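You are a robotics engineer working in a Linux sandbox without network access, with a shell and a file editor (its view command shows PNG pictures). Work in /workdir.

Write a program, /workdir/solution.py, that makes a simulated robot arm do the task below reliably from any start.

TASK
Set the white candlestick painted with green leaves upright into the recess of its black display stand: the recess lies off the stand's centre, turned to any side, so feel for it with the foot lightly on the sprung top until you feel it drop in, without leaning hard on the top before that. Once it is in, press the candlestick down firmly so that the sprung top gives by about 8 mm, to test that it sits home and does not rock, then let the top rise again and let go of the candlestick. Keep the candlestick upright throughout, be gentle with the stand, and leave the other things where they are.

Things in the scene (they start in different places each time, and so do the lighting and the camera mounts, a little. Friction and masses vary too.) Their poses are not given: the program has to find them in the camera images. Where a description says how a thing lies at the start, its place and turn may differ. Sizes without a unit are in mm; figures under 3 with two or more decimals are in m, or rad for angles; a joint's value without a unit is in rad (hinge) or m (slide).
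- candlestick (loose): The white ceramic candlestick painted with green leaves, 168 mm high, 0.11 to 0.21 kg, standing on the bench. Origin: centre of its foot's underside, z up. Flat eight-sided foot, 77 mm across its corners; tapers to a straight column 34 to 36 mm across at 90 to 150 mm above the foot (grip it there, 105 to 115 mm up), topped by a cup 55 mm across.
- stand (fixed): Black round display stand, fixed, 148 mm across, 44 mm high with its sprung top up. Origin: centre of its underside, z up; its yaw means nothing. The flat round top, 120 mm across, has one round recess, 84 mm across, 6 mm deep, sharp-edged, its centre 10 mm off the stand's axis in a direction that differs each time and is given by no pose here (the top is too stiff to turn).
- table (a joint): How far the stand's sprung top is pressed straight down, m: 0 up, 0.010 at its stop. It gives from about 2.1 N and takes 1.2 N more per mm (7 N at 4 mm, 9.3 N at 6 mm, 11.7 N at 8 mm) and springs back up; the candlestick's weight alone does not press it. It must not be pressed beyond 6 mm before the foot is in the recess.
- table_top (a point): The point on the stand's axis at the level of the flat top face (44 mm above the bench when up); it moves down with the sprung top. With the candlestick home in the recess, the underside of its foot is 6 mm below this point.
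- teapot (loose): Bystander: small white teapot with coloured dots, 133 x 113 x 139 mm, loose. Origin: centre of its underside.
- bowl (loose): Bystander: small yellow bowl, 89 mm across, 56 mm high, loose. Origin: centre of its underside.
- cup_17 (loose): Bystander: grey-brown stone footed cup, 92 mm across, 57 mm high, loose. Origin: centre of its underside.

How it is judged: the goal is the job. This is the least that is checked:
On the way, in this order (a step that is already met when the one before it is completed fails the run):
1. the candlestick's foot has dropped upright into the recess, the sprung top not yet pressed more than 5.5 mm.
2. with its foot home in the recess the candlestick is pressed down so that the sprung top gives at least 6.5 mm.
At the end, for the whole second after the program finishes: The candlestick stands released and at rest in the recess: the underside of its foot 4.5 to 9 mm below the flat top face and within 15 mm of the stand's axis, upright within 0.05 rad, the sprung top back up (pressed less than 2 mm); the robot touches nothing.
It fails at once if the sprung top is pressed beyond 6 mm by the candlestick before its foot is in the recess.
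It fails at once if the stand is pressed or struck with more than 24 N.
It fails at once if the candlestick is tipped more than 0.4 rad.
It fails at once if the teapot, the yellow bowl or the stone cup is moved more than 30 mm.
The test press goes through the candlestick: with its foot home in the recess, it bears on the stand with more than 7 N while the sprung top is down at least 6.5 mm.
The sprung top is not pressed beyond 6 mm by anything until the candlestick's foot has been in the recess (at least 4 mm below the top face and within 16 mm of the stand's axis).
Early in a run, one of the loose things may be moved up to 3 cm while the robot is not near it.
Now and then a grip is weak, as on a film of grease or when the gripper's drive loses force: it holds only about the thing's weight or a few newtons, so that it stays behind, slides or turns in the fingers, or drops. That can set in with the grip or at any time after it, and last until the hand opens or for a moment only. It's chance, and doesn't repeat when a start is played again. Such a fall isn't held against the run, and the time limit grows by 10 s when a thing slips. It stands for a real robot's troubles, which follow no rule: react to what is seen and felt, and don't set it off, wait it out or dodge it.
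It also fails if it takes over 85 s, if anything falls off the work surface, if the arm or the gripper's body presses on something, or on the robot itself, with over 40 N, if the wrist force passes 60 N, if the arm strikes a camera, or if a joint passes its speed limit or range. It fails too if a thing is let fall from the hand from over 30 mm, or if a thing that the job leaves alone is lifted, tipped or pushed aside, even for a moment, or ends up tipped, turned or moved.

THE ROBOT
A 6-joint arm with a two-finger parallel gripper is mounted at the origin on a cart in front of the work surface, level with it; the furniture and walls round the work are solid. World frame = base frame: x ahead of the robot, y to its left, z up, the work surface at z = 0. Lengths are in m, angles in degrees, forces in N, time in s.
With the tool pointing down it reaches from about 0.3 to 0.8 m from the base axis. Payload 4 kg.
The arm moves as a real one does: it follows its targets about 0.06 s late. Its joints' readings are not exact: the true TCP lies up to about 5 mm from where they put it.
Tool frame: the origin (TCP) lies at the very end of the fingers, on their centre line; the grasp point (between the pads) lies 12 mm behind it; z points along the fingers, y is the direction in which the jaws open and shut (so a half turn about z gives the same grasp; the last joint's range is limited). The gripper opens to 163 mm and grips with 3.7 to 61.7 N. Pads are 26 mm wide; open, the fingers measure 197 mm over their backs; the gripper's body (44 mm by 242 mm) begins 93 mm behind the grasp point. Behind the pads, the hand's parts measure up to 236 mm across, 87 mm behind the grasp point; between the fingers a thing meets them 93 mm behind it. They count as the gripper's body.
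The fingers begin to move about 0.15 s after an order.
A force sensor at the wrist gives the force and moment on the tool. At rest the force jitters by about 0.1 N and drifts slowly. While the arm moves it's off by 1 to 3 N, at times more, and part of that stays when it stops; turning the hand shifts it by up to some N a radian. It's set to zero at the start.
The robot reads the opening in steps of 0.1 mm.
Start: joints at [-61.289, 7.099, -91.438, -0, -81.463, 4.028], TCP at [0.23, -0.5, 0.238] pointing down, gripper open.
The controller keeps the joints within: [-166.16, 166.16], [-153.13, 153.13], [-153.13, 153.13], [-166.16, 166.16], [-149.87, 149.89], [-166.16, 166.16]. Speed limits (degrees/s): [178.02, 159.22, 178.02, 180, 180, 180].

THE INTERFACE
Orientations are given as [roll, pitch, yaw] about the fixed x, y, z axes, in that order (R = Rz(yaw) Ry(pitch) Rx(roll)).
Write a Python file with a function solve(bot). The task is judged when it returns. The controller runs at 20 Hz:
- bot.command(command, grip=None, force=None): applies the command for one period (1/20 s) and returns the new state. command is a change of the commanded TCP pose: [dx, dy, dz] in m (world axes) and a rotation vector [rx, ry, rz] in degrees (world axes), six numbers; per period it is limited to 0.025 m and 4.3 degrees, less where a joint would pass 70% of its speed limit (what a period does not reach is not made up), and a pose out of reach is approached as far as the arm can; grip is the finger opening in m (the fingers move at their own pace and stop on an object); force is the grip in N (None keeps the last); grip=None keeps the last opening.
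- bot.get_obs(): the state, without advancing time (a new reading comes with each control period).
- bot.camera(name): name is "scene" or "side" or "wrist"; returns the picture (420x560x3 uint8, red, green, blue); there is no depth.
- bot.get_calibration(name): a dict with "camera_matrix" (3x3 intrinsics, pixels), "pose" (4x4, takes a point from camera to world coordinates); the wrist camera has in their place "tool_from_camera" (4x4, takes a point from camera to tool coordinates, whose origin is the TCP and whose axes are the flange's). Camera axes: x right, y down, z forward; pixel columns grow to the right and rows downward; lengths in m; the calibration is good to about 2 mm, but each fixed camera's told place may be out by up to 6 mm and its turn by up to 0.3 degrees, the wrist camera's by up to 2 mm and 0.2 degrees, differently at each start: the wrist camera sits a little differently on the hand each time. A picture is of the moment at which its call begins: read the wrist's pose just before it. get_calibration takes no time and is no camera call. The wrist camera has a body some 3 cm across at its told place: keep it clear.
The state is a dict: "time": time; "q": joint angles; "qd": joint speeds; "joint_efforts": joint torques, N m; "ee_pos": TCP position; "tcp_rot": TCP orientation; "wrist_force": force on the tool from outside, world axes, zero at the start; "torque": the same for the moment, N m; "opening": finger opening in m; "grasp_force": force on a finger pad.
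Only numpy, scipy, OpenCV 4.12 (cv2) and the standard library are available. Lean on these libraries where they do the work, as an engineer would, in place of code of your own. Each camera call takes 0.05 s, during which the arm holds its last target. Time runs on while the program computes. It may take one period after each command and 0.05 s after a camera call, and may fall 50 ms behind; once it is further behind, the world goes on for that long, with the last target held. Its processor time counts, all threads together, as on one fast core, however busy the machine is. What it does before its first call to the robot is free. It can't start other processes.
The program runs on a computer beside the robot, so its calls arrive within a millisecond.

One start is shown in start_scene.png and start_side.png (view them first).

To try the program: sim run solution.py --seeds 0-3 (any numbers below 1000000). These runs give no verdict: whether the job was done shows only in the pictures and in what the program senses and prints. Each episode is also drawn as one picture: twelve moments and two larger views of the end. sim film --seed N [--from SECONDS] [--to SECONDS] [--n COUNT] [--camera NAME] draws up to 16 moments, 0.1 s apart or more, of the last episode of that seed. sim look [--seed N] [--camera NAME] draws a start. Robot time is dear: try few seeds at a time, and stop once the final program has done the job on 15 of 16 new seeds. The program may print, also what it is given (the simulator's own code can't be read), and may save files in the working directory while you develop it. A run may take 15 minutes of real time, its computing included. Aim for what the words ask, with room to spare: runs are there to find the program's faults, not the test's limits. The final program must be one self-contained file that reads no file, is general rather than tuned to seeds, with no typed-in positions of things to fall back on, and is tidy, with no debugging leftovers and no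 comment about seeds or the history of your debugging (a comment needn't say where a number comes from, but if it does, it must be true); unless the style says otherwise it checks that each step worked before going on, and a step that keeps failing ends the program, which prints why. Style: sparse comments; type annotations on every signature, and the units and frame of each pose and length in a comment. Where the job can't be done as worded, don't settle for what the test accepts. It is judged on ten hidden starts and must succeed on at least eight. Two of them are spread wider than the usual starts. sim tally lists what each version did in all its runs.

View /workdir/start_scene.png

View /workdir/start_side.png

```bash
cd /workdir; ls -la; sim --help; nproc; python3 -c "import cv2,scipy,numpy;print(cv2.__version__,scipy.__version__,numpy.__version__)"
```

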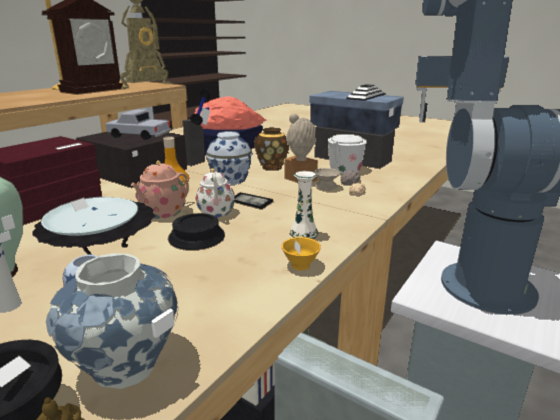

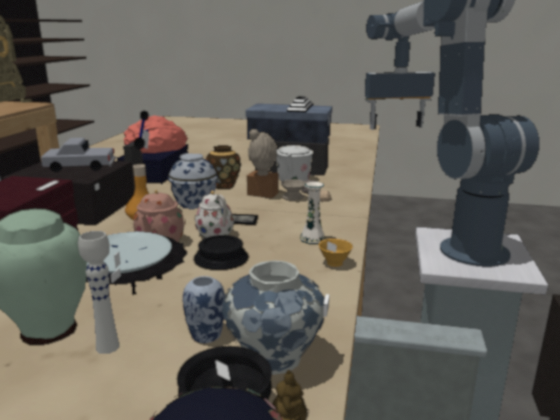

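```text
total 556
drwxr-xr-x  3 agent agent   4096 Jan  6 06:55 .
drwxr-xr-x 23 root  root    4096 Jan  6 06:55 ..
drwxr-xr-x  2 agent agent   4096 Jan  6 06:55 pics
-rw-r--r--  1 agent agent 295093 Jan  1  1970 start_scene.png
-rw-r--r--  1 agent agent 255576 Jan  1  1970 start_side.png
usage: sim [-h] {run,look,film,tally} ...

positional arguments:
  {run,look,film,tally}

options:
  -h, --help            show this help message and exit
4
4.12.0 1.16.1 2.3.5
```

```bash
cd /workdir; for c in run look film tally; do sim $c --help; done; for s in 0 1 2 3 4 5; do sim look --seed $s; done; ls pics
```

```text
usage: sim run [-h] [--seeds SEEDS] [--film] program

positional arguments:
  program

options:
  -h, --help     show this help message and exit
  --seeds SEEDS
  --film
usage: sim look [-h] [--seed SEED] [--camera CAMERA]

options:
  -h, --help       show this help message and exit
  --seed SEED
  --camera CAMERA
usage: sim film [-h] [--seed SEED] [--from START] [--to STOP] [--n N]
                [--camera CAMERA]

options:
  -h, --help       show this help message and exit
  --seed SEED
  --from START
  --to STOP
  --n N
  --camera CAMERA
usage: sim tally [-h] [program]

positional arguments:
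  program

options:
  -h, --help  show this help message and exit
picture: /workdir/pics/look_1.png
picture: /workdir/pics/look_2.png
picture: /workdir/pics/look_3.png
picture: /workdir/pics/look_4.png
picture: /workdir/pics/look_5.png
picture: /workdir/pics/look_6.png
look_1.png
look_2.png
look_3.png
look_4.png
look_5.png
look_6.png
```

```bash
cd /workdir; python3 -c "
import cv2,numpy as np
I=[cv2.imread(f'pics/look_{i}.png') for i in range(1,7)]
print(I[0].shape)
cv2.imwrite('m.png',np.vstack([np.hstack(I[:3]),np.hstack(I[3:])]))"; sim look --seed 0 --camera wrist
```

View /workdir/m.png

```text
(420, 560, 3)
picture: /workdir/pics/look_7.png
```

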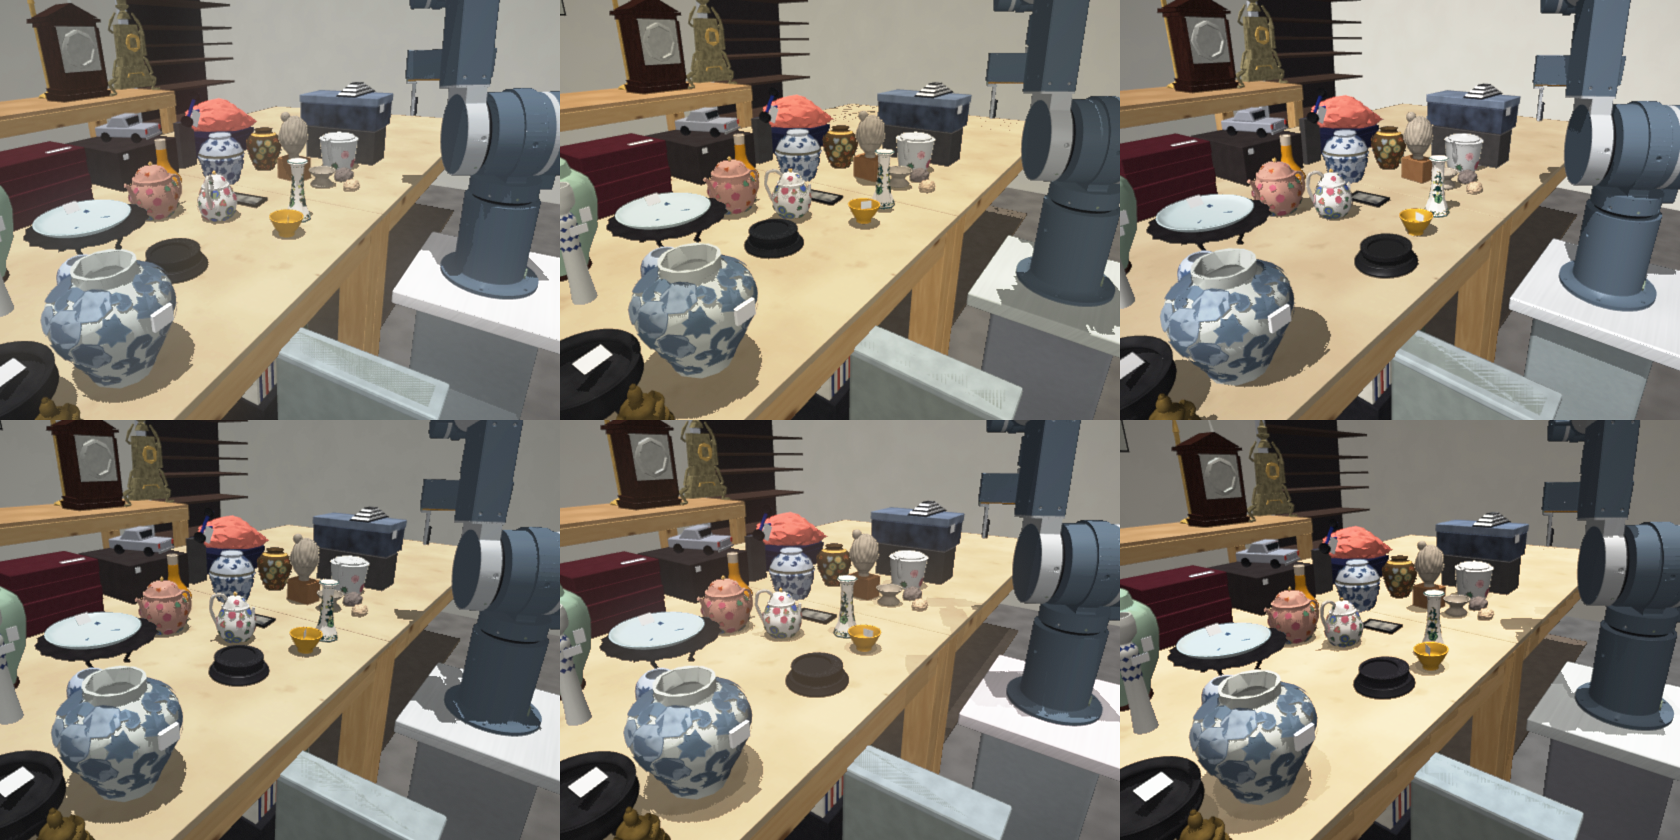

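```bash
cd /workdir; mkdir -p d; cat > p0.py <<'E'
import numpy as np, cv2, pickle
def solve(bot):
    np.set_printoptions(precision=4,suppress=True)
    print(bot.get_obs())
    D={}
    for n in ("scene","side","wrist"):
        print(n,bot.get_calibration(n))
        D[n]=(bot.camera(n),bot.get_calibration(n))
    pickle.dump(D,open('/workdir/d/p0.pkl','wb'))
E
sim run p0.py --seeds 0; ls d
```

View /workdir/pics/look_7.png

```text
seed 0: ran (1.45 s)
  peaks (forces smoothed over 0.04 s; joint_speed as a share of its limit): {'wrist_N': 0.03, 'joint_speed': 0.0}
  printed:
    {'time': 0.0, 'q': array([-61.2895,   7.1245, -91.4446,   0.0029, -81.4632,   4.0272]), 'qd': array([ 0.0306, -0.0156, -0.0581, -0.0212, -0.0402, -0.0101]), 'joint_efforts': array([  0.0408, -28.6155,  30.2829,  -0.8995,  -0.0009,   0.0203]), 'ee_pos': array([ 0.2297, -0.4997,  0.2382]), 'tcp_rot': array([-179.9994,    0.0324,  -65.3172]), 'wrist_force': array([0., 0., 0.]), 'torque': array([-0.    , -0.0005,  0.0003]), 'grasp_force': 0.0, 'opening': 0.163308}
    scene {'camera_matrix': array([[412.7333,   0.    , 275.7305],
           [  0.    , 412.7333, 204.2648],
           [  0.    ,   0.    ,   1.    ]]), 'pose': array([[-0.8407, -0.1832,  0.5095, -0.0491],
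           [-0.5409,  0.3263, -0.7752,  0.8655],
           [-0.0242, -0.9274, -0.3734,  0.4706],
           [ 0.    ,  0.    ,  0.    ,  1.    ]])}
    side {'camera_matrix': array([[508.1772,   0.    , 285.1834],
           [  0.    , 508.1772, 210.286 ],
           [  0.    ,   0.    ,   1.    ]]), 'pose': array([[-0.9785, -0.0625,  0.1965,  0.2444],
           [-0.2057,  0.3576, -0.9109,  1.3503],
           [-0.0133, -0.9318, -0.3628,  0.5936],
           [ 0.    ,  0.    ,  0.    ,  1.    ]])}
    wrist {'camera_matrix': array([[290.2476,   0.    , 277.1944],
           [  0.    , 290.2476, 209.0097],
           [  0.    ,   0.    ,   1.    ]]), 'tool_from_camera': array([[-0.001 , -0.9719, -0.2355,  0.0684],
           [ 1.    , -0.0009, -0.0004, -0.0159],
           [ 0.0002, -0.2355,  0.9719, -0.1737],
           [ 0.    ,  0.    ,  0.    ,  1.    ]])}
1 run
p0.pkl
```

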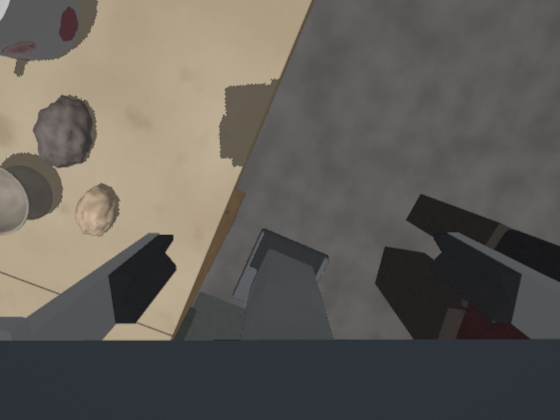

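```bash
cd /workdir; cat > t.py <<'E'
import pickle,numpy as np,cv2
D=pickle.load(open('d/p0.pkl','rb'))
c=D['scene'][1];K=np.array(c['camera_matrix']);T=np.array(c['pose'])
def bp(u,v,z=0):
    d=T[:3,:3]@np.linalg.solve(K,[u,v,1]);return (T[:3,3]+d*(z-T[2,3])/d[2]).round(3)
for n,p in dict(stand=(177,262),cand=(301,217),bowl=(286,233),teapot=(217,217),cup=(321,186),bigvase=(115,365),pink=(157,213),plate=(85,245),bust=(293,178),whitepot=(338,176),bluejar=(222,183),box=(340,160),edge=(335,260),edge2=(200,400)).items(): print(n,bp(*p))
cv2.imwrite('m.png',np.hstack([cv2.resize(D['scene'][0][20:260,250:480,::-1],None,fx=3.5,fy=3.5,interpolation=cv2.INTER_CUBIC),cv2.resize(D['side'][0][20:260,250:480,::-1],None,fx=3.5,fy=3.5,interpolation=cv2.INTER_CUBIC)]))
E
python3 t.py
```

View /workdir/m.png

```text
stand [0.599 0.297 0.   ]
cand [ 0.479 -0.066  0.   ]
bowl [0.462 0.043 0.   ]
teapot [0.687 0.053 0.   ]
cup [ 0.549 -0.327  0.   ]
bigvase [0.448 0.581 0.   ]
pink [0.862 0.118 0.   ]
plate [0.864 0.354 0.   ]
bust [ 0.676 -0.356  0.   ]
whitepot [ 0.544 -0.454 -0.   ]
bluejar [ 0.868 -0.188  0.   ]
box [ 0.626 -0.65  -0.   ]
edge [0.292 0.107 0.   ]
edge2 [0.287 0.562 0.   ]
```

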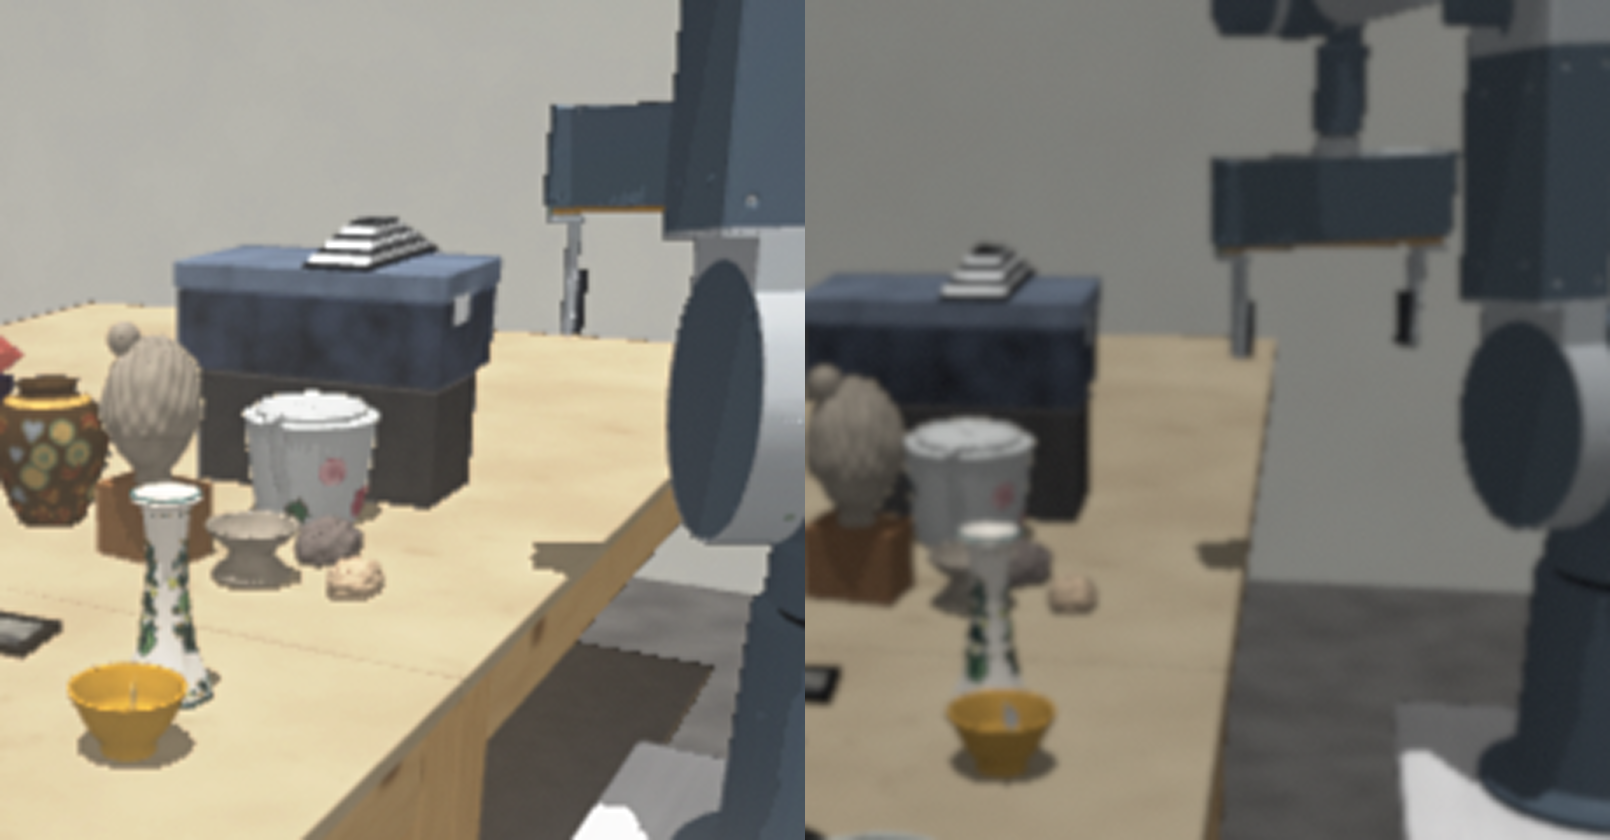

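```bash
cd /workdir; cat > lib0.py <<'E'
import numpy as np, cv2, pickle, time
from scipy.spatial.transform import Rotation as Ro
class A:
    def __init__(s,bot):
        s.b=bot; s.o=bot.get_obs(); s.p=np.array(s.o['ee_pos']); s.R=s.rot(); s.log=[]; s.pics=[]
    def rot(s): return Ro.from_euler('xyz',s.o['tcp_rot'],degrees=True)
    def step(s,p,R,**k):
        s.o=s.b.command(np.r_[p-s.p,(R*s.R.inv()).as_rotvec(degrees=True)],**k); s.p=np.array(p); s.R=R; s.log.append(dict(s.o,cp=s.p.copy()))
    def move(s,p,R=None,v=.25,w=50,**k):
        p=np.array(p,float); R=R or s.R; p0,R0=s.p,s.R; rv=(R*R0.inv()).as_rotvec()
        n=int(max(np.linalg.norm(p-p0)/v,np.degrees(np.linalg.norm(rv))/w)*20*1.57)+3
        for i in range(1,n+1):
            a=.5-.5*np.cos(np.pi*i/n); s.step(p0+a*(p-p0),Ro.from_rotvec(a*rv)*R0,**k)
        s.wait(4)
    def wait(s,n,**k):
        for i in range(n): s.step(s.p,s.R,**k)
    def snap(s,n='wrist'):
        o=s.b.get_obs(); s.pics.append((n,s.b.camera(n),s.b.get_calibration(n),o))
    def save(s,tag): pickle.dump((s.log,s.pics),open(f'/workdir/d/{tag}_{int(time.time()*10)%10000000}.pkl','wb'))
def ori(yaw,tilt): return Ro.from_euler('z',yaw,degrees=True)*Ro.from_euler('y',-tilt,degrees=True)*Ro.from_euler('x',180,degrees=True)
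E
cat lib0.py > p1.py; cat >> p1.py <<'E'
def solve(bot):
    a=A(bot); a.snap('scene'); a.snap('side')
    a.move([.3,-.4,.36]); a.move([.48,.08,.36],ori(0,0)); a.snap(); a.snap('scene');a.snap('side')
    a.move([.5,.08,.33],ori(60,30)); a.snap()
    a.move([.5,-.08,.3],ori(70,52),grip=.036); a.wait(20); a.snap(); a.snap('scene');a.snap('side')
    a.move([.52,.12,.25],ori(70,52),grip=.16); a.wait(20);a.snap()
    a.save('p1'); print(a.p,a.o)
E
sim run p1.py --seeds 0; ls d pics
```

```text
seed 0: ran (14.15 s)
  peaks (forces smoothed over 0.04 s; joint_speed as a share of its limit): {'wrist_N': 0.88, 'joint_speed': 0.33}
  printed:
    [0.52 0.12 0.25] {'time': 12.8, 'q': array([ -15.30184002,   -3.81427653, -111.61483035,   54.23367541,
            -75.54317778, -101.5080664 ]), 'qd': array([-0.01715592,  0.03529898,  0.04853754,  0.0055275 ,  0.04052083,
           -0.05973213]), 'joint_efforts': array([ -8.01998553, -12.59273825,  21.35044705,   3.35313471,
             0.99056689,   0.20064318]), 'ee_pos': array([0.51991317, 0.11998001, 0.25040036]), 'tcp_rot': array([179.98188145, -52.03369272,  70.0153204 ]), 'wrist_force': array([-2.51279445, -3.2602214 , -1.7491876 ]), 'torque': array([-0.72646418,  0.27514255,  0.06625998]), 'grasp_force': 0.0, 'opening': 0.15996000000000002}
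seed 0 drawn, picture: /workdir/pics/film_2_0.png
1 run
d:
p0.pkl
p1_2186637.pkl

pics:
film_2_0.png
look_1.png
look_2.png
look_3.png
look_4.png
look_5.png
look_6.png
look_7.png
```

```bash
cd /workdir; cat > t.py <<'E'
import pickle,numpy as np,cv2,glob
from scipy.spatial.transform import Rotation as Ro
from scipy.optimize import least_squares
L,P=pickle.load(open(glob.glob('d/p1*')[0],'rb'))
I=[p[1][:,:,::-1] for p in P[2:]]
I+= [I[0]*0]
cv2.imwrite('m.png',np.vstack([np.hstack(I[i:i+3]) for i in (0,3,6)]))
def fk(q,x):
    q=np.radians(q);h,a1,l1,a3,l2,l3,d=x
    R=Ro.from_euler('z',q[0]);p=R.apply([a1,d,h])
    R=R*Ro.from_euler('y',q[1]);p=p+R.apply([0,0,l1])
    R=R*Ro.from_euler('y',-q[2]);p=p+R.apply([a3,0,l2])
    R=R*Ro.from_euler('z',q[3])*Ro.from_euler('y',-q[4])*Ro.from_euler('z',q[5])
    return p+R.apply([0,0,l3]),R
r=least_squares(lambda x:np.concatenate([fk(o['q'],x)[0]-o['ee_pos'] for o in L[::4]]),[.3,0,.4,0,.4,.3,0])
print(r.x.round(4),abs(r.fun).max())
for o in L[::25]: print((fk(o['q'],r.x)[1].inv()*Ro.from_euler('xyz',o['tcp_rot'],degrees=True)).as_rotvec(degrees=True).round(1),o['q'].round(0),o['wrist_force'].round(2),o['torque'].round(2))
E
python3 t.py
```

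View /workdir/m.png

```text
[ 0.3029 -0.1301  0.3879  0.0246  0.641   0.3635 -0.0378] 0.0337695913220305
[   0.   -0. -180.] [-61.   7. -91.   0. -81.   4.] [ 0.    0.12 -0.03] [ 0.01  0.01 -0.  ]
[   0.   -0. -180.] [-49.  -1. -87.   0. -95.  17.] [-0.07  0.35 -0.27] [ 0.01  0.01 -0.  ]
[  0.  -0. 180.] [-35. -10. -95.   0. -96.  15.] [-0.41 -0.16  0.22] [-0.01  0.05 -0.  ]
[  0.  -0. 180.] [  3. -11. -95.   0. -96.  16.] [-2.16 -1.37 -1.62] [-0.01  0.09  0.02]
[ -0.  -0. 180.] [ 14.  -4. -89.   0. -95.  14.] [-2.84 -1.29 -0.47] [-0.04  0.12  0.02]
[  0.   0. 180.] [   4.  -15. -102.   14.  -79.  -34.] [-4.85 -3.9  -1.06] [-0.3   0.31  0.06]
[  0.  -0. 180.] [  -6.  -14. -104.   29.  -79.  -70.] [-2.36 -2.6  -0.56] [-0.43  0.3   0.07]
[ -0.  -0. 180.] [ -37.    6.  -96.   49.  -96. -110.] [-3.08 -3.49 -1.82] [-0.73  0.29  0.09]
[  -0.   -0. -180.] [ -35.    4.  -98.   50.  -94. -109.] [-2.38 -4.53 -0.58] [-0.76  0.29  0.07]
[   0.    0. -180.] [ -15.   -4. -112.   54.  -76. -102.] [-2.59 -3.75 -1.73] [-0.73  0.28  0.08]
```

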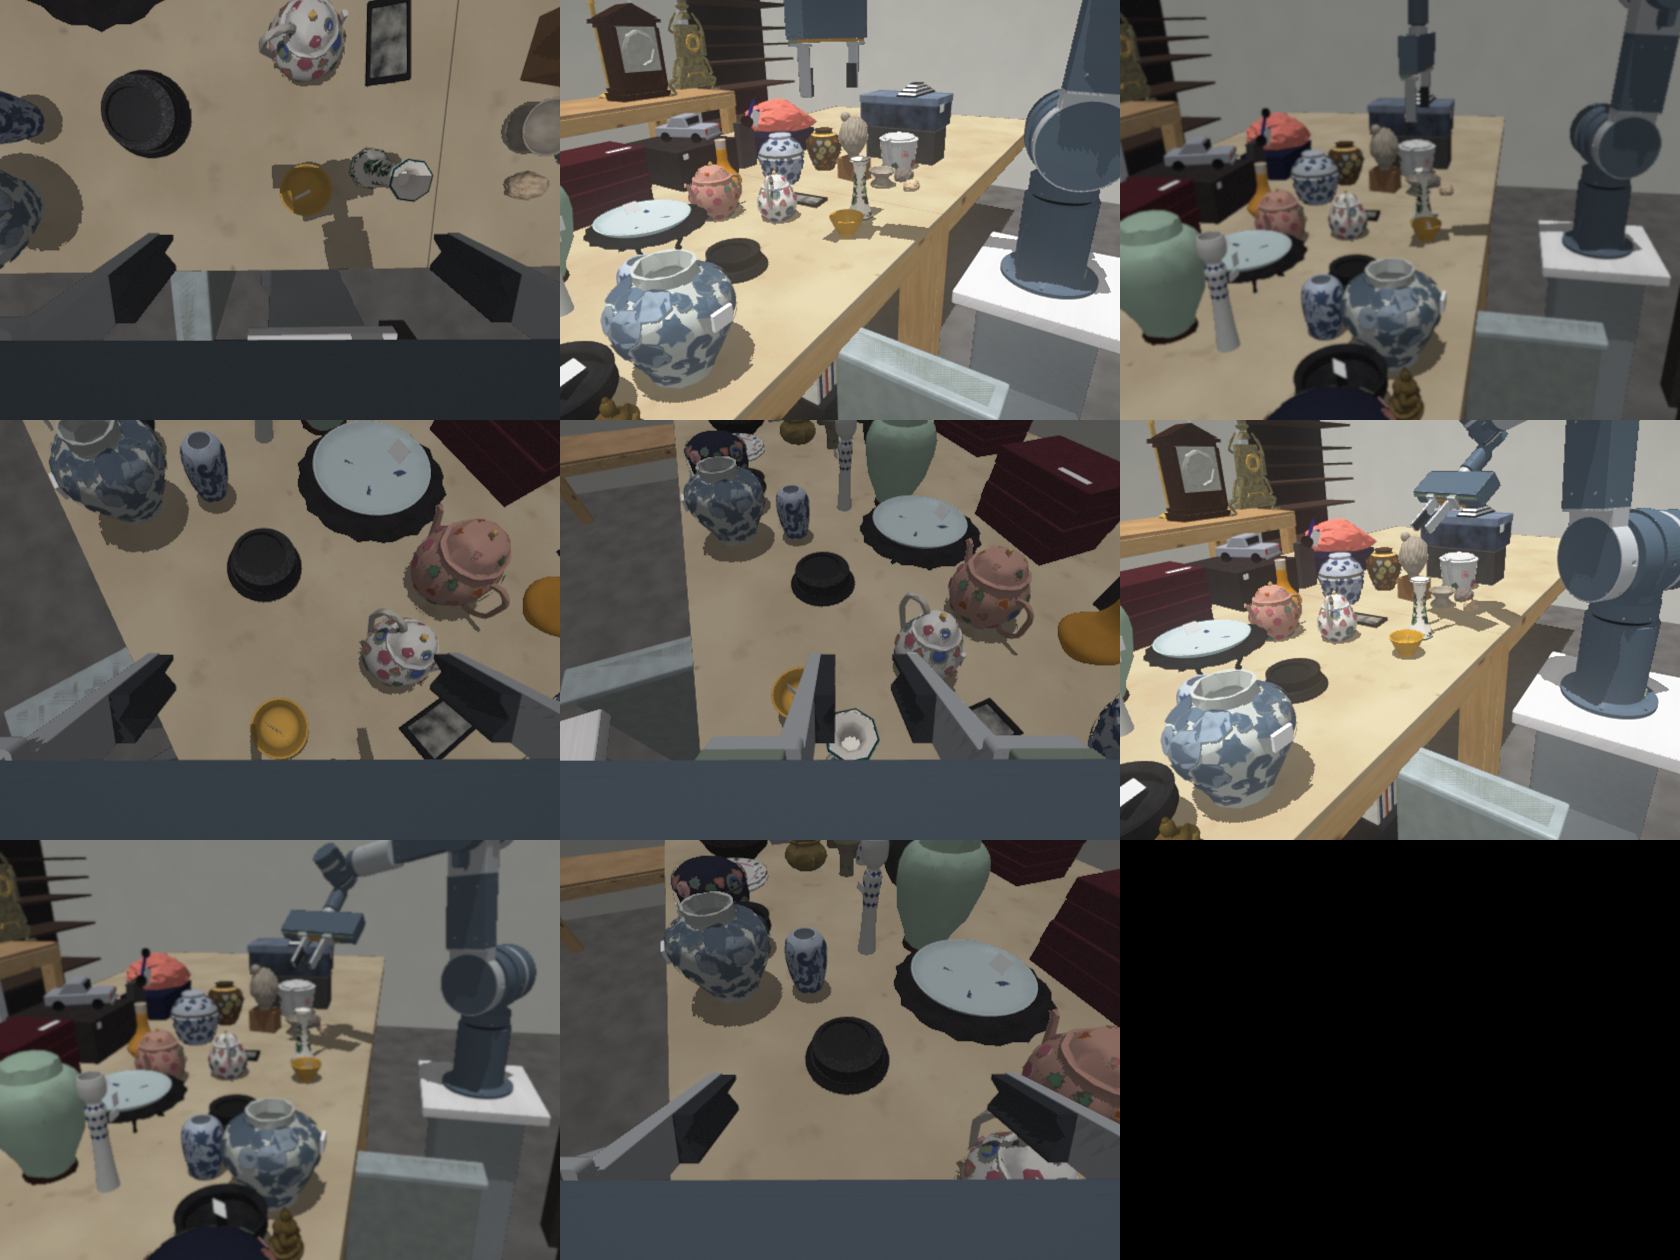

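```bash
cd /workdir; cat > t2.py <<'E'
import pickle,numpy as np,cv2,glob
L,P=pickle.load(open(glob.glob('d/p1*')[0],'rb'))
def z(im,x,y,w,h,f,g=1): 
    c=im[y:y+h,x:x+w,::-1]/255.
    return cv2.resize((c**g*255).astype(np.uint8),None,fx=f,fy=f,interpolation=cv2.INTER_CUBIC)
cv2.imwrite('m.png',np.vstack([np.hstack([z(P[6][1],200,220,200,125,4,.6),z(P[3][1],220,25,100,75,8)[100:]]),np.hstack([z(P[2][1],70,55,200,125,4,.5),z(P[2][1],340,135,100,75,8)[50:550]])]))
E
python3 t2.py
```

View /workdir/m.png

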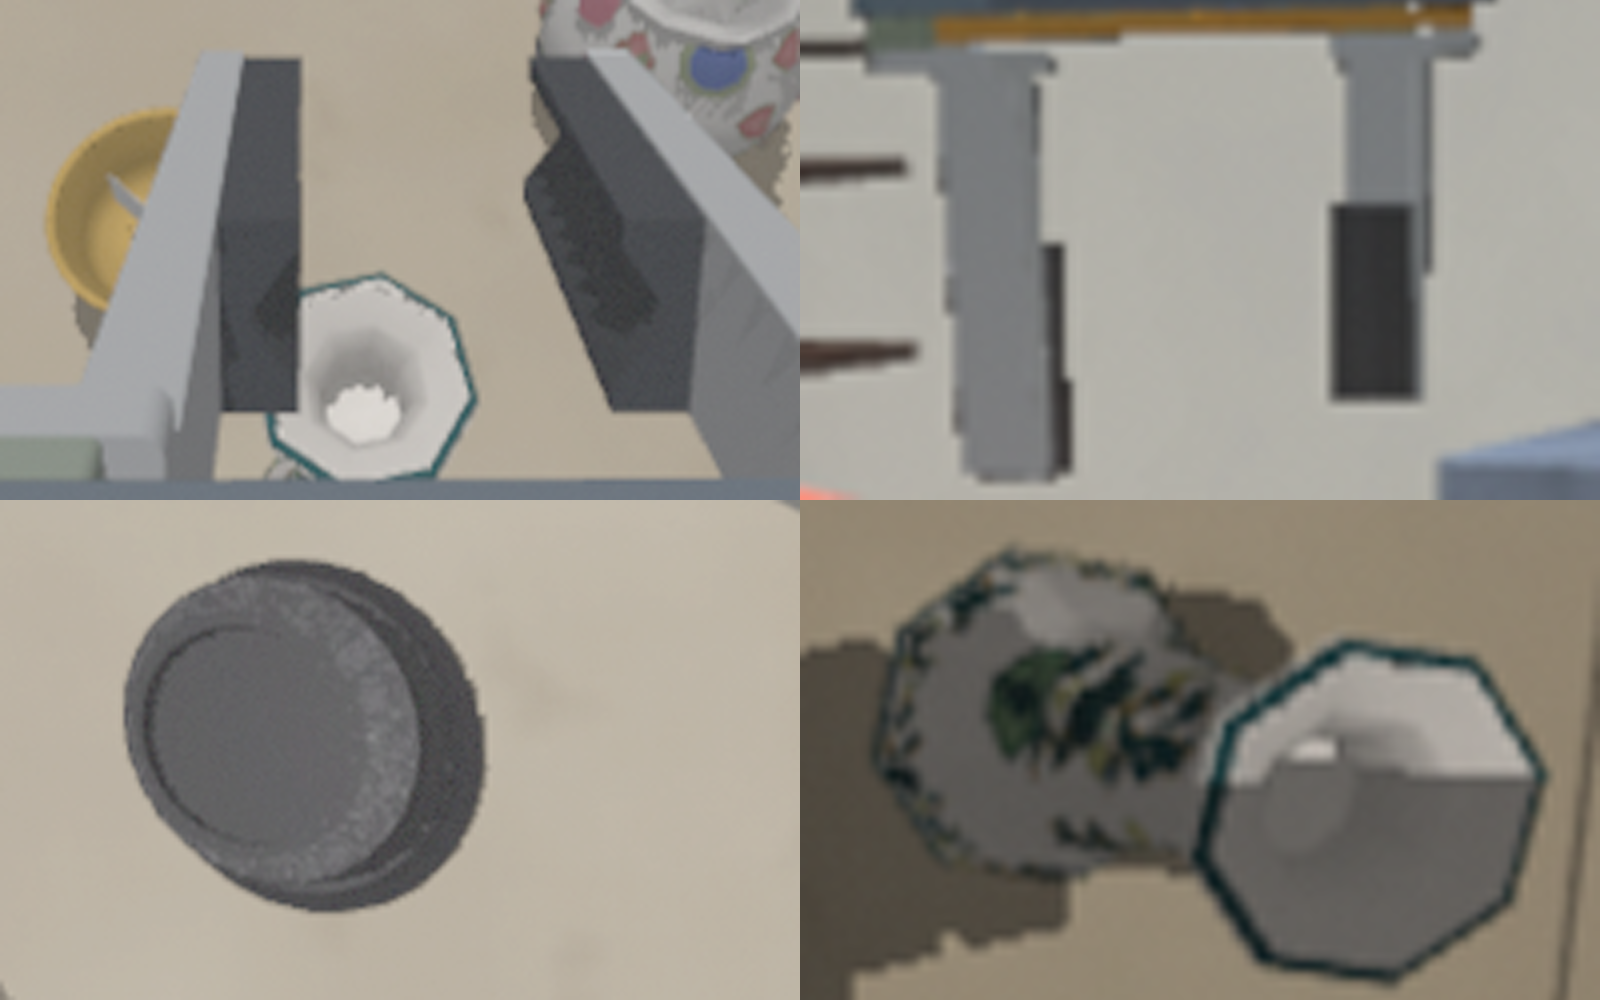

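```bash
cd /workdir; cat > t.py <<'E'
import pickle,numpy as np,cv2,glob
from scipy.spatial.transform import Rotation as Ro
np.set_printoptions(suppress=True,precision=4,linewidth=160)
L,P=pickle.load(open(glob.glob('d/p1*')[0],'rb'))
def Rs(q):
    q=np.radians(q);R=Ro.identity();out=[]
    for a,s,v in zip('zyyzyz',[1,1,-1,1,-1,1],q): R=R*Ro.from_euler(a,s*v);out.append(R.as_matrix())
    return out
def row(q):
    r=Rs(q);return np.hstack([np.array([[0],[0],[1.]]),r[0][:,:2],r[1][:,[0,2]],r[2][:,[0,2]],r[3][:,:2],r[4][:,[0,2]]])
A=np.vstack([row(o['q']) for o in L]);b=np.concatenate([o['ee_pos'] for o in L])
x=np.linalg.lstsq(A,b,rcond=None)[0];print(x,abs(A@x-b).max())
for o in L[95:135]+L[-60:-10:2]: print(round(o['time'],2),o['ee_pos'],o['cp'],o['wrist_force'].round(2),o['torque'].round(3),round(o['opening'],4))
c=P[6][2];K=np.array(c['camera_matrix']);T=np.array(c['tool_from_camera'])
for u,v,X in [(275,234.5,.013),(260.5,234.5,.013),(275,275,.013),(255,275,.013),(275,323,-.013),(333,234.5,.013),(356,275,.013),(376,275,.013)]:
    d=T[:3,:3]@np.linalg.solve(K,[u,v,1]);print(T[:3,3]+d*(X-T[0,3])/d[0])
E
python3 t.py; for s in $(seq 6 21); do sim look --seed $s >/dev/null; done; python3 -c "
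import cv2,numpy as np
I=[cv2.imread(f'pics/look_{i}.png')[120:330,90:390] for i in range(8,28) if cv2.imread(f'pics/look_{i}.png') is not None]
print(len(I))
cv2.imwrite('m.png',cv2.resize(np.vstack([np.hstack(I[i:i+4]) for i in (0,4,8,12)]),None,fx=1.4,fy=1.4))" 2>/dev/null; ls pics
```

View /workdir/m.png

```text
[ 0.2974 -0.      0.0154  0.      0.362  -0.      0.5095  0.     -0.054   0.      0.3425] 7.91033905045424e-16
4.9 [0.4799 0.08   0.3602] [0.48 0.08 0.36] [-2.87 -1.04 -0.14] [-0.031  0.116  0.026] 0.1633
4.95 [0.4799 0.08   0.3603] [0.48 0.08 0.36] [-3.01 -1.   -0.2 ] [-0.039  0.117  0.026] 0.1633
5.0 [0.4799 0.08   0.3603] [0.48 0.08 0.36] [-3.17 -1.11 -0.04] [-0.046  0.113  0.023] 0.1633
5.05 [0.4799 0.08   0.3602] [0.48 0.08 0.36] [-3.29 -1.18 -0.06] [-0.048  0.113  0.025] 0.1633
5.25 [0.48   0.08   0.3603] [0.48 0.08 0.36] [-3.32 -1.79 -0.09] [-0.049  0.117  0.024] 0.1633
5.3 [0.4803 0.0801 0.3603] [0.4801 0.08   0.3598] [-2.84 -1.29 -0.47] [-0.039  0.119  0.023] 0.1633
5.35 [0.4809 0.0803 0.3603] [0.4802 0.08   0.3597] [-2.99 -0.95  0.18] [-0.049  0.125  0.03 ] 0.1633
5.4 [0.4818 0.0805 0.3606] [0.4804 0.08   0.3594] [-3.36 -0.6  -0.78] [-0.045  0.107  0.023] 0.1633
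5.45 [0.4823 0.0806 0.3606] [0.4806 0.08   0.3591] [-3.11 -1.44  0.38] [-0.064  0.107  0.02 ] 0.1633
5.5 [0.4823 0.081  0.3602] [0.4809 0.08   0.3586] [-3.64 -1.62 -0.08] [-0.038  0.118  0.024] 0.1633
5.55 [0.4821 0.0812 0.3595] [0.4812 0.08   0.3582] [-3.16 -0.85  0.85] [-0.033  0.135  0.026] 0.1633
5.6 [0.482  0.081  0.3589] [0.4816 0.08   0.3576] [-3.51 -1.24  0.17] [-0.052  0.147  0.028] 0.1633
5.65 [0.4822 0.081  0.3584] [0.482 0.08  0.357] [-3.8  -1.26  0.48] [-0.063  0.153  0.029] 0.1633
5.7 [0.4826 0.0809 0.358 ] [0.4824 0.08   0.3563] [-3.26 -1.68  0.34] [-0.08   0.159  0.032] 0.1633
5.75 [0.4831 0.081  0.3574] [0.4829 0.08   0.3556] [-3.01 -1.99  0.39] [-0.071  0.16   0.032] 0.1633
5.8 [0.4836 0.081  0.3568] [0.4835 0.08   0.3548] [-2.77 -1.62  0.14] [-0.085  0.175  0.037] 0.1633
5.85 [0.484 0.081 0.356] [0.484 0.08  0.354] [-3.03 -1.89 -0.34] [-0.086  0.172  0.033] 0.1633
5.9 [0.4846 0.081  0.3552] [0.4846 0.08   0.3531] [-3.33 -2.96  0.77] [-0.111  0.2    0.038] 0.1633
5.95 [0.4851 0.081  0.3543] [0.4852 0.08   0.3522] [-2.13 -1.74  0.52] [-0.117  0.196  0.031] 0.1633
6.0 [0.4856 0.081  0.3535] [0.4858 0.08   0.3512] [-2.31 -1.03  0.62] [-0.127  0.207  0.044] 0.1633
6.05 [0.4862 0.0811 0.3525] [0.4865 0.08   0.3502] [-3.41 -1.82  0.09] [-0.142  0.219  0.046] 0.1633
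6.1 [0.4868 0.0811 0.3516] [0.4872 0.08   0.3492] [-3.06 -1.25  0.31] [-0.145  0.225  0.042] 0.1633
6.15 [0.4875 0.0811 0.3507] [0.4879 0.08   0.3482] [-3.86 -1.76  0.35] [-0.161  0.246  0.051] 0.1633
6.2 [0.4881 0.0811 0.3497] [0.4886 0.08   0.3471] [-3.74 -2.27  0.22] [-0.19   0.246  0.048] 0.1633
6.25 [0.4887 0.0811 0.3486] [0.4893 0.08   0.3461] [-4.49 -2.64 -0.03] [-0.198  0.265  0.049] 0.1633
6.3 [0.4894 0.0811 0.3476] [0.49  0.08  0.345] [-4.65 -3.48 -0.25] [-0.21   0.277  0.052] 0.1633
6.35 [0.4901 0.081  0.3466] [0.4907 0.08   0.3439] [-4.05 -2.76  0.35] [-0.234  0.274  0.052] 0.1633
6.4 [0.4907 0.081  0.3455] [0.4914 0.08   0.3429] [-3.89 -2.52 -1.28] [-0.244  0.289  0.054] 0.1633
6.45 [0.4914 0.081  0.3445] [0.4921 0.08   0.3418] [-3.68 -2.21 -0.85] [-0.272  0.293  0.064] 0.1633
6.5 [0.4921 0.081  0.3434] [0.4928 0.08   0.3408] [-4.9  -3.05 -1.13] [-0.293  0.299  0.066] 0.1633
6.55 [0.4928 0.0809 0.3424] [0.4935 0.08   0.3398] [-4.85 -3.9  -1.06] [-0.305  0.311  0.056] 0.1633
6.6 [0.4934 0.0809 0.3414] [0.4942 0.08   0.3388] [-4.02 -3.57 -0.98] [-0.328  0.309  0.056] 0.1633
6.65 [0.4941 0.0808 0.3403] [0.4948 0.08   0.3378] [-2.6  -3.34 -1.05] [-0.347  0.308  0.053] 0.1633
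6.7 [0.4947 0.0808 0.3393] [0.4954 0.08   0.3369] [-1.86 -3.26 -0.01] [-0.355  0.305  0.054] 0.1633
6.75 [0.4953 0.0807 0.3384] [0.496 0.08  0.336] [-3.36 -3.52 -0.62] [-0.373  0.316  0.064] 0.1633
6.8 [0.4959 0.0807 0.3374] [0.4965 0.08   0.3352] [-3.67 -3.66 -1.27] [-0.388  0.311  0.064] 0.1633
6.85 [0.4965 0.0806 0.3368] [0.4971 0.08   0.3344] [-2.28 -3.53 -0.16] [-0.394  0.313  0.058] 0.1633
6.9 [0.4969 0.0806 0.3365] [0.4976 0.08   0.3337] [-3.91 -3.56  0.47] [-0.41   0.319  0.063] 0.1633
6.95 [0.4974 0.0805 0.3363] [0.498 0.08  0.333] [-3.67 -3.48 -0.41] [-0.43   0.318  0.069] 0.1633
7.0 [0.4979 0.0805 0.336 ] [0.4984 0.08   0.3324] [-3.37 -3.32 -0.77] [-0.442  0.312  0.071] 0.1633
9.7 [ 0.5    -0.0801  0.3012] [ 0.5  -0.08  0.3 ] [-2.72 -3.67 -1.76] [-0.735  0.285  0.076] 0.036
9.8 [ 0.5    -0.0801  0.3012] [ 0.5  -0.08  0.3 ] [-2.67 -3.45 -2.02] [-0.738  0.278  0.077] 0.036
9.9 [ 0.5    -0.08    0.3012] [ 0.5  -0.08  0.3 ] [-2.85 -3.46 -1.9 ] [-0.736  0.281  0.082] 0.036
10.0 [ 0.5    -0.08    0.3012] [ 0.5  -0.08  0.3 ] [-2.61 -3.7  -1.81] [-0.73   0.283  0.08 ] 0.036
10.25 [ 0.5    -0.0796  0.3013] [ 0.5002 -0.0777  0.2994] [-3.58 -3.87 -1.92] [-0.771  0.298  0.081] 0.036
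10.35 [ 0.5013 -0.0763  0.3017] [ 0.5009 -0.0708  0.2977] [-2.64 -5.05 -1.92] [-0.742  0.27   0.056] 0.0403
10.45 [ 0.5024 -0.0675  0.2988] [ 0.502  -0.0596  0.2949] [-3.   -3.12 -2.31] [-0.747  0.281  0.063] 0.0573
10.55 [ 0.5029 -0.0537  0.2944] [ 0.5035 -0.0447  0.2912] [-1.99 -4.21 -1.03] [-0.748  0.294  0.081] 0.0768
10.65 [ 0.5042 -0.0368  0.2899] [ 0.5053 -0.0268  0.2867] [-1.91 -4.88 -0.68] [-0.747  0.285  0.066] 0.0963
10.75 [ 0.506  -0.0176  0.2853] [ 0.5073 -0.0068  0.2817] [-2.92 -5.55 -0.26] [-0.738  0.287  0.079] 0.1161
10.85 [0.508  0.0033 0.2802] [0.5095 0.0146 0.2764] [-3.55 -5.21 -3.  ] [-0.731  0.277  0.078] 0.1358
10.95 [0.51   0.025  0.2749] [0.5116 0.0362 0.271 ] [-1.18 -4.7  -1.95] [-0.733  0.279  0.073] 0.1544
11.05 [0.5119 0.0465 0.2696] [0.5137 0.057  0.2657] [-0.5  -2.95 -1.67] [-0.725  0.282  0.077] 0.1593
11.15 [0.5138 0.0669 0.2645] [0.5156 0.0761 0.261 ] [-3.77 -3.18 -2.65] [-0.735  0.275  0.081] 0.16
11.25 [0.5154 0.0851 0.26  ] [0.5173 0.0926 0.2569] [-2.49 -2.53 -1.42] [-0.72   0.279  0.084] 0.16
11.35 [0.5168 0.1004 0.2562] [0.5186 0.1057 0.2536] [-3.38 -3.5  -1.52] [-0.72   0.287  0.087] 0.16
11.45 [0.5181 0.1117 0.2532] [0.5195 0.1148 0.2513] [-2.68 -3.74 -3.27] [-0.72   0.273  0.077] 0.16
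11.55 [0.5191 0.1184 0.2512] [0.5199 0.1194 0.2501] [-2.68 -2.99 -2.1 ] [-0.712  0.272  0.08 ] 0.16
11.65 [0.5196 0.1206 0.2504] [0.52 0.12 0.25] [-2.64 -3.05 -1.54] [-0.726  0.278  0.087] 0.16
11.75 [0.5197 0.1206 0.2504] [0.52 0.12 0.25] [-2.59 -3.75 -1.73] [-0.727  0.28   0.08 ] 0.16
11.85 [0.5198 0.1206 0.2504] [0.52 0.12 0.25] [-2.75 -3.61 -1.68] [-0.732  0.281  0.079] 0.16
11.95 [0.5198 0.1206 0.2504] [0.52 0.12 0.25] [-2.57 -3.59 -2.  ] [-0.737  0.278  0.075] 0.16
12.05 [0.5198 0.1206 0.2504] [0.52 0.12 0.25] [-2.8  -3.53 -1.8 ] [-0.733  0.278  0.069] 0.16
12.15 [0.5198 0.1206 0.2504] [0.52 0.12 0.25] [-2.57 -3.52 -1.8 ] [-0.731  0.276  0.078] 0.16
12.25 [0.5198 0.1206 0.2504] [0.52 0.12 0.25] [-2.5  -3.45 -1.81] [-0.729  0.282  0.072] 0.16
[ 0.013  -0.0172 -0.0094]
[ 0.013  -0.0259 -0.0094]
[ 0.013  -0.0169 -0.0622]
[ 0.013  -0.0252 -0.0622]
[-0.013  -0.017  -0.0577]
[ 0.013   0.0172 -0.0095]
[ 0.013   0.017  -0.0622]
[ 0.013   0.0254 -0.0623]
16
film_2_0.png
look_1.png
look_10.png
look_11.png
look_12.png
look_13.png
look_14.png
look_15.png
look_16.png
look_17.png
look_18.png
look_19.png
look_2.png
look_20.png
look_21.png
look_22.png
look_23.png
look_3.png
look_4.png
look_5.png
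look_6.png
look_7.png
look_8.png
look_9.png
```

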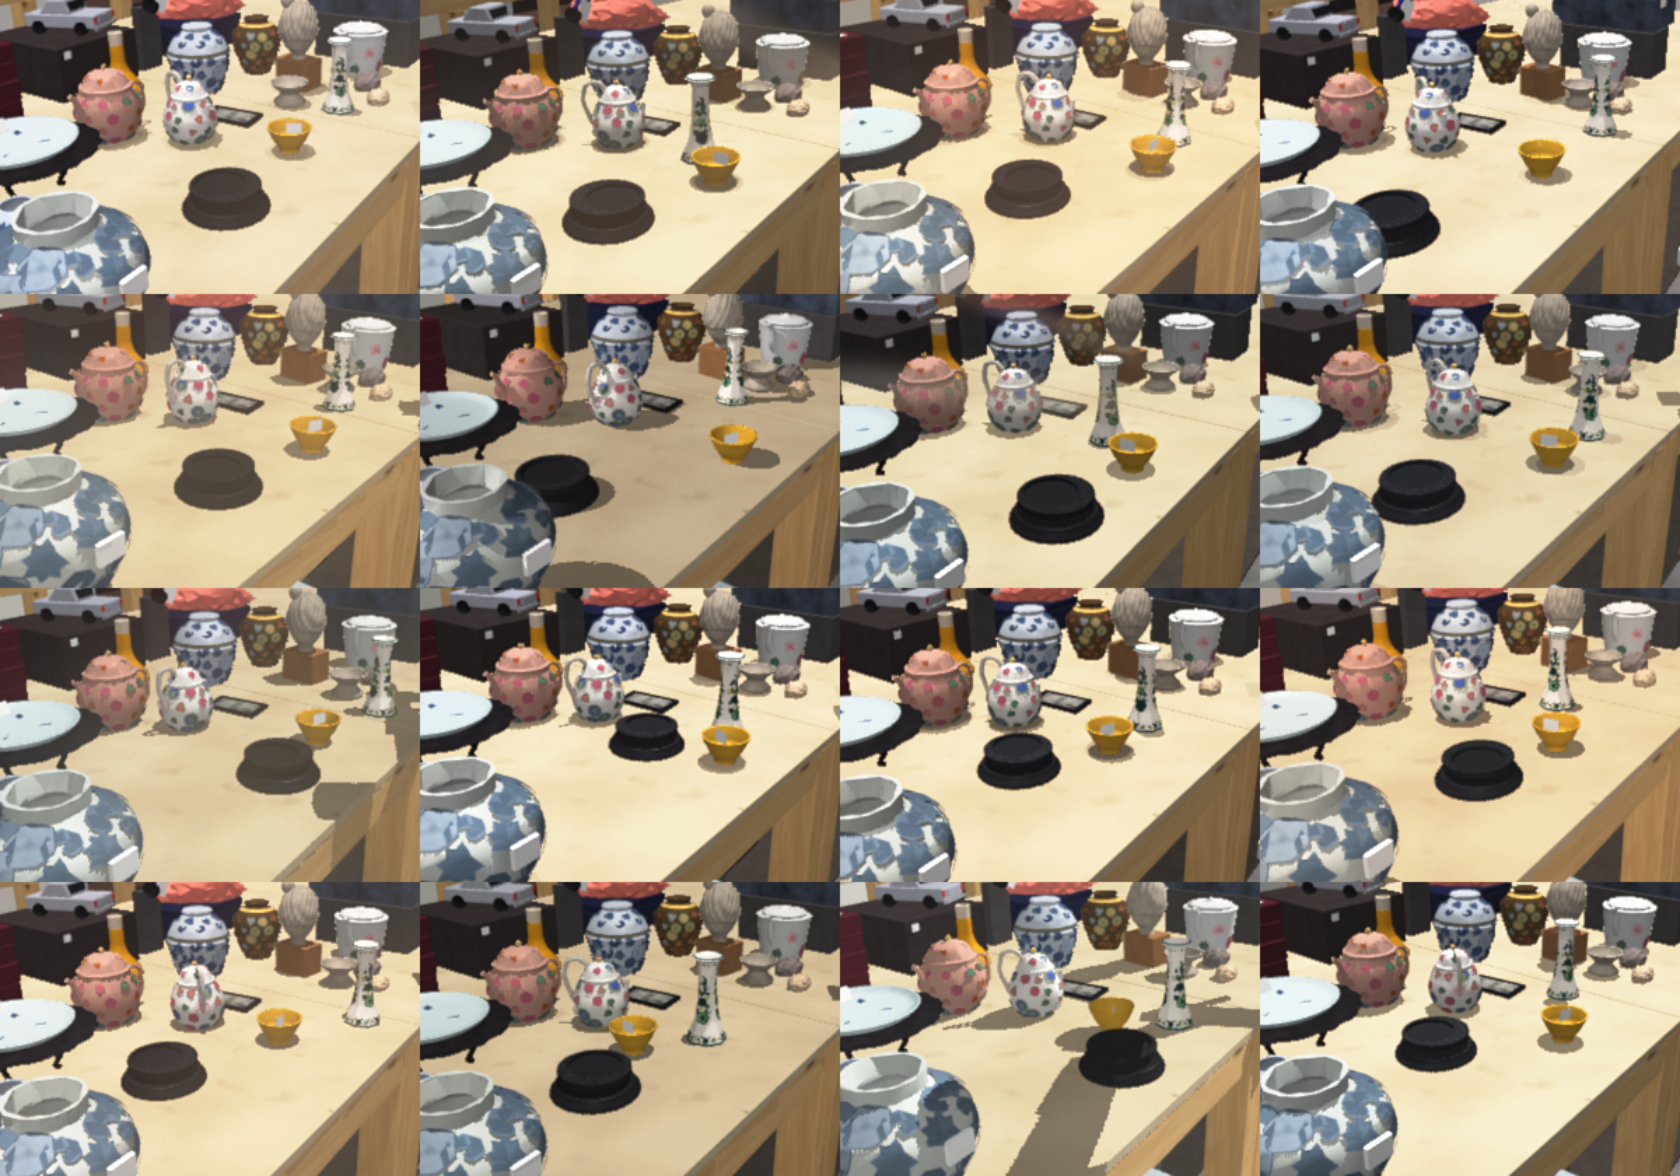

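```bash
cd /workdir; cat > kin.py <<'E'
import numpy as np
from scipy.spatial.transform import Rotation as Ro
from scipy.optimize import least_squares
from lib0 import ori
def fk(q):
    q=np.radians(q);R=Ro.identity();r=[]
    for a,s,v in zip('zyyzyz',[1,1,-1,1,-1,1],q): R=R*Ro.from_euler(a,s*v);r.append(R.as_matrix())
    return np.array([0,0,.2974])+r[0]@[0,.0154,0]+r[1]@[0,0,.362]+r[2]@[0,0,.5095]+r[3]@[0,-.054,0]+r[4]@[0,0,.3425],R*Ro.from_euler('z',np.pi)
def ik(p,R,q0):
    def f(q):
        a,b=fk(q);return np.r_[a-p,.3*(b*R.inv()).as_rotvec()]
    r=least_squares(f,q0);return r.x,abs(r.fun).max()
if __name__=='__main__':
  for r in (.36,.42,.5,.6,.7,.78):
    for rel in (30,45,60,75,90,110):
        R=ori(rel,45);s=''
        for back,z in ((0,.095),(.12,.095),(0,.28)):
            q,e=ik(np.array([r,0,z])-back*R.apply([0,0,1]),R,[-15,0,-112,54,-75,-100]);s+=f'{q.round().astype(int)} {e:.3f} '
        print(r,rel,s)
E
python3 kin.py
```

```text
0.36 30 [ -32  -52 -159   47  -59  -83] 0.000 [ -58  -66 -154   45  -90  -87] 0.000 [ -31  -61 -142   39  -77  -62] 0.000 
0.36 45 [ -38  -29 -147   50  -66 -106] 0.000 [ -56  -38 -142   44  -87 -108] 0.000 [ -37  -45 -134   45  -85  -84] 0.000 
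0.36 60 [ -37  -14 -137   47  -72 -119] 0.000 [ -51  -19 -130   41  -89 -120] 0.000 [ -37  -31 -126   45  -91  -99] 0.000 
0.36 75 [ -35   -3 -128   43  -78 -128] 0.000 [ -45   -6 -119   38  -92 -128] 0.000 [ -34  -19 -118   42  -97 -110] 0.000 
0.36 90 [ -30    6 -120   38  -83 -135] 0.000 [ -39    5 -109   34  -97 -134] 0.000 [ -30  -10 -111   39 -102 -120] 0.000 
0.36 110 [ -24   15 -110   31  -90 -143] 0.000 [ -30   17  -96   28 -103 -142] 0.000 [ -24    1 -101   33 -109 -132] 0.000 
0.42 30 [ -26  -33 -149   52  -48  -87] 0.000 [ -44  -53 -149   45  -74  -83] 0.000 [ -24  -48 -136   38  -67  -61] 0.000 
0.42 45 [ -31  -17 -139   53  -59 -106] 0.000 [ -47  -29 -137   46  -79 -104] 0.000 [ -30  -34 -128   45  -77  -82] 0.000 
0.42 60 [ -32   -5 -130   50  -68 -117] 0.000 [ -44  -12 -124   44  -84 -116] 0.000 [ -31  -22 -120   45  -85  -97] 0.000 
0.42 75 [ -30    5 -120   45  -76 -125] 0.000 [ -40    1 -113   40  -89 -124] 0.000 [ -30  -11 -111   43  -93 -108] 0.000 
0.42 90 [ -27   13 -111   40  -83 -132] 0.000 [ -35   12 -101   36  -95 -131] 0.000 [ -27   -1 -103   40 -100 -118] 0.000 
0.42 110 [ -21   22 -100   32  -91 -140] 0.000 [ -27   24  -87   30 -103 -139] 0.000 [ -21    9  -92   34 -108 -129] 0.000 
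0.5 30 [ -20  -15 -137   57  -40  -89] 0.000 [ -32  -36 -141   46  -60  -81] 0.000 [ -18  -32 -127   39  -57  -61] 0.000 
0.5 45 [ -25   -4 -128   56  -54 -104] 0.000 [ -37  -17 -128   48  -70 -100] 0.000 [ -24  -21 -119   45  -69  -81] 0.000 
0.5 60 [ -27    5 -119   51  -64 -114] 0.000 [ -37   -2 -115   46  -79 -112] 0.000 [ -26  -10 -110   46  -80  -95] 0.000 
0.5 75 [ -26   14 -109   46  -74 -121] 0.000 [ -35   10 -102   42  -87 -120] 0.000 [ -25    1 -101   44  -89 -105] 0.000 
0.5 90 [ -23   22  -99   41  -83 -128] 0.000 [ -31   21  -89   38  -95 -126] 0.000 [ -23   10  -91   41  -98 -114] 0.000 
0.5 110 [ -19   32  -87   34  -93 -136] 0.000 [ -24   34  -72   32 -106 -134] 0.000 [ -19   21  -79   36 -109 -126] 0.000 
0.6 30 [ -15    2 -122   58  -36  -88] 0.000 [ -24  -17 -128   48  -50  -80] 0.000 [ -14  -14 -114   39  -51  -61] 0.000 
0.6 45 [ -20   10 -114   56  -50 -100] 0.000 [ -30   -3 -116   50  -63  -97] 0.000 [ -19   -5 -106   45  -64  -79] 0.000 
0.6 60 [ -22   18 -104   52  -63 -109] 0.000 [ -31   10 -102   47  -75 -107] 0.000 [-21   5 -96  46 -76 -92] 0.000 
0.6 75 [ -21   26  -93   47  -74 -116] 0.000 [ -29   22  -88   43  -85 -114] 0.000 [ -21   14  -86   45  -87 -101] 0.000 
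0.6 90 [ -20   35  -82   42  -84 -122] 0.000 [ -26   34  -72   40  -96 -120] 0.000 [ -20   24  -74   42  -98 -110] 0.000 
0.6 110 [ -16   45  -66   35  -97 -131] 0.000 [ -21   50  -49   35 -111 -127] 0.000 [ -16   36  -58   38 -112 -120] 0.000 
0.7 30 [ -12   16 -107   56  -35  -83] 0.000 [ -19   -1 -114   49  -45  -78] 0.000 [ -11    2 -100   38  -48  -59] 0.000 
0.7 45 [-16  22 -98  55 -49 -95] 0.000 [ -24   11 -102   50  -60  -92] 0.000 [-16  10 -91  44 -62 -76] 0.000 
0.7 60 [ -18   30  -87   51  -63 -103] 0.000 [ -26   23  -87   47  -73 -101] 0.000 [-18  19 -80  46 -75 -88] 0.000 
0.7 75 [ -18   39  -75   47  -76 -109] 0.000 [ -25   35  -70   44  -86 -108] 0.000 [-18  29 -67  45 -88 -97] 0.000 
0.7 90 [ -17   48  -61   43  -88 -115] 0.000 [ -23   49  -50   41 -100 -113] 0.000 [ -17   40  -52   43 -101 -104] 0.000 
0.7 110 [ -14   62  -39   37 -105 -123] 0.000 [ -19   82    4   43 -126 -111] 0.002 [ -14   57  -25   42 -119 -111] 0.000 
0.78 30 [-10  26 -93  52 -35 -77] 0.000 [ -16   11 -102   47  -44  -74] 0.000 [ -9  14 -87  37 -48 -57] 0.000 
0.78 45 [-14  33 -84  52 -50 -89] 0.000 [-21  21 -89  49 -59 -88] 0.000 [-14  22 -77  43 -62 -73] 0.000 
0.78 60 [-16  41 -72  49 -65 -97] 0.000 [-23  33 -73  47 -74 -97] 0.000 [-16  31 -64  45 -76 -84] 0.000 
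0.78 75 [ -16   51  -57   46  -79 -103] 0.000 [ -23   47  -52   44  -89 -102] 0.000 [-16  43 -48  45 -91 -91] 0.000 
0.78 90 [ -16   63  -38   43  -94 -108] 0.000 [ -21   68  -20   44 -107 -103] 0.000 [ -16   58  -24   45 -107  -95] 0.000 
0.78 110 [ -13   87    4   42 -116 -110] 0.009 [ -18   81    4   42 -118 -110] 0.036 [ -14   75    5   47 -123 -100] 0.022
```

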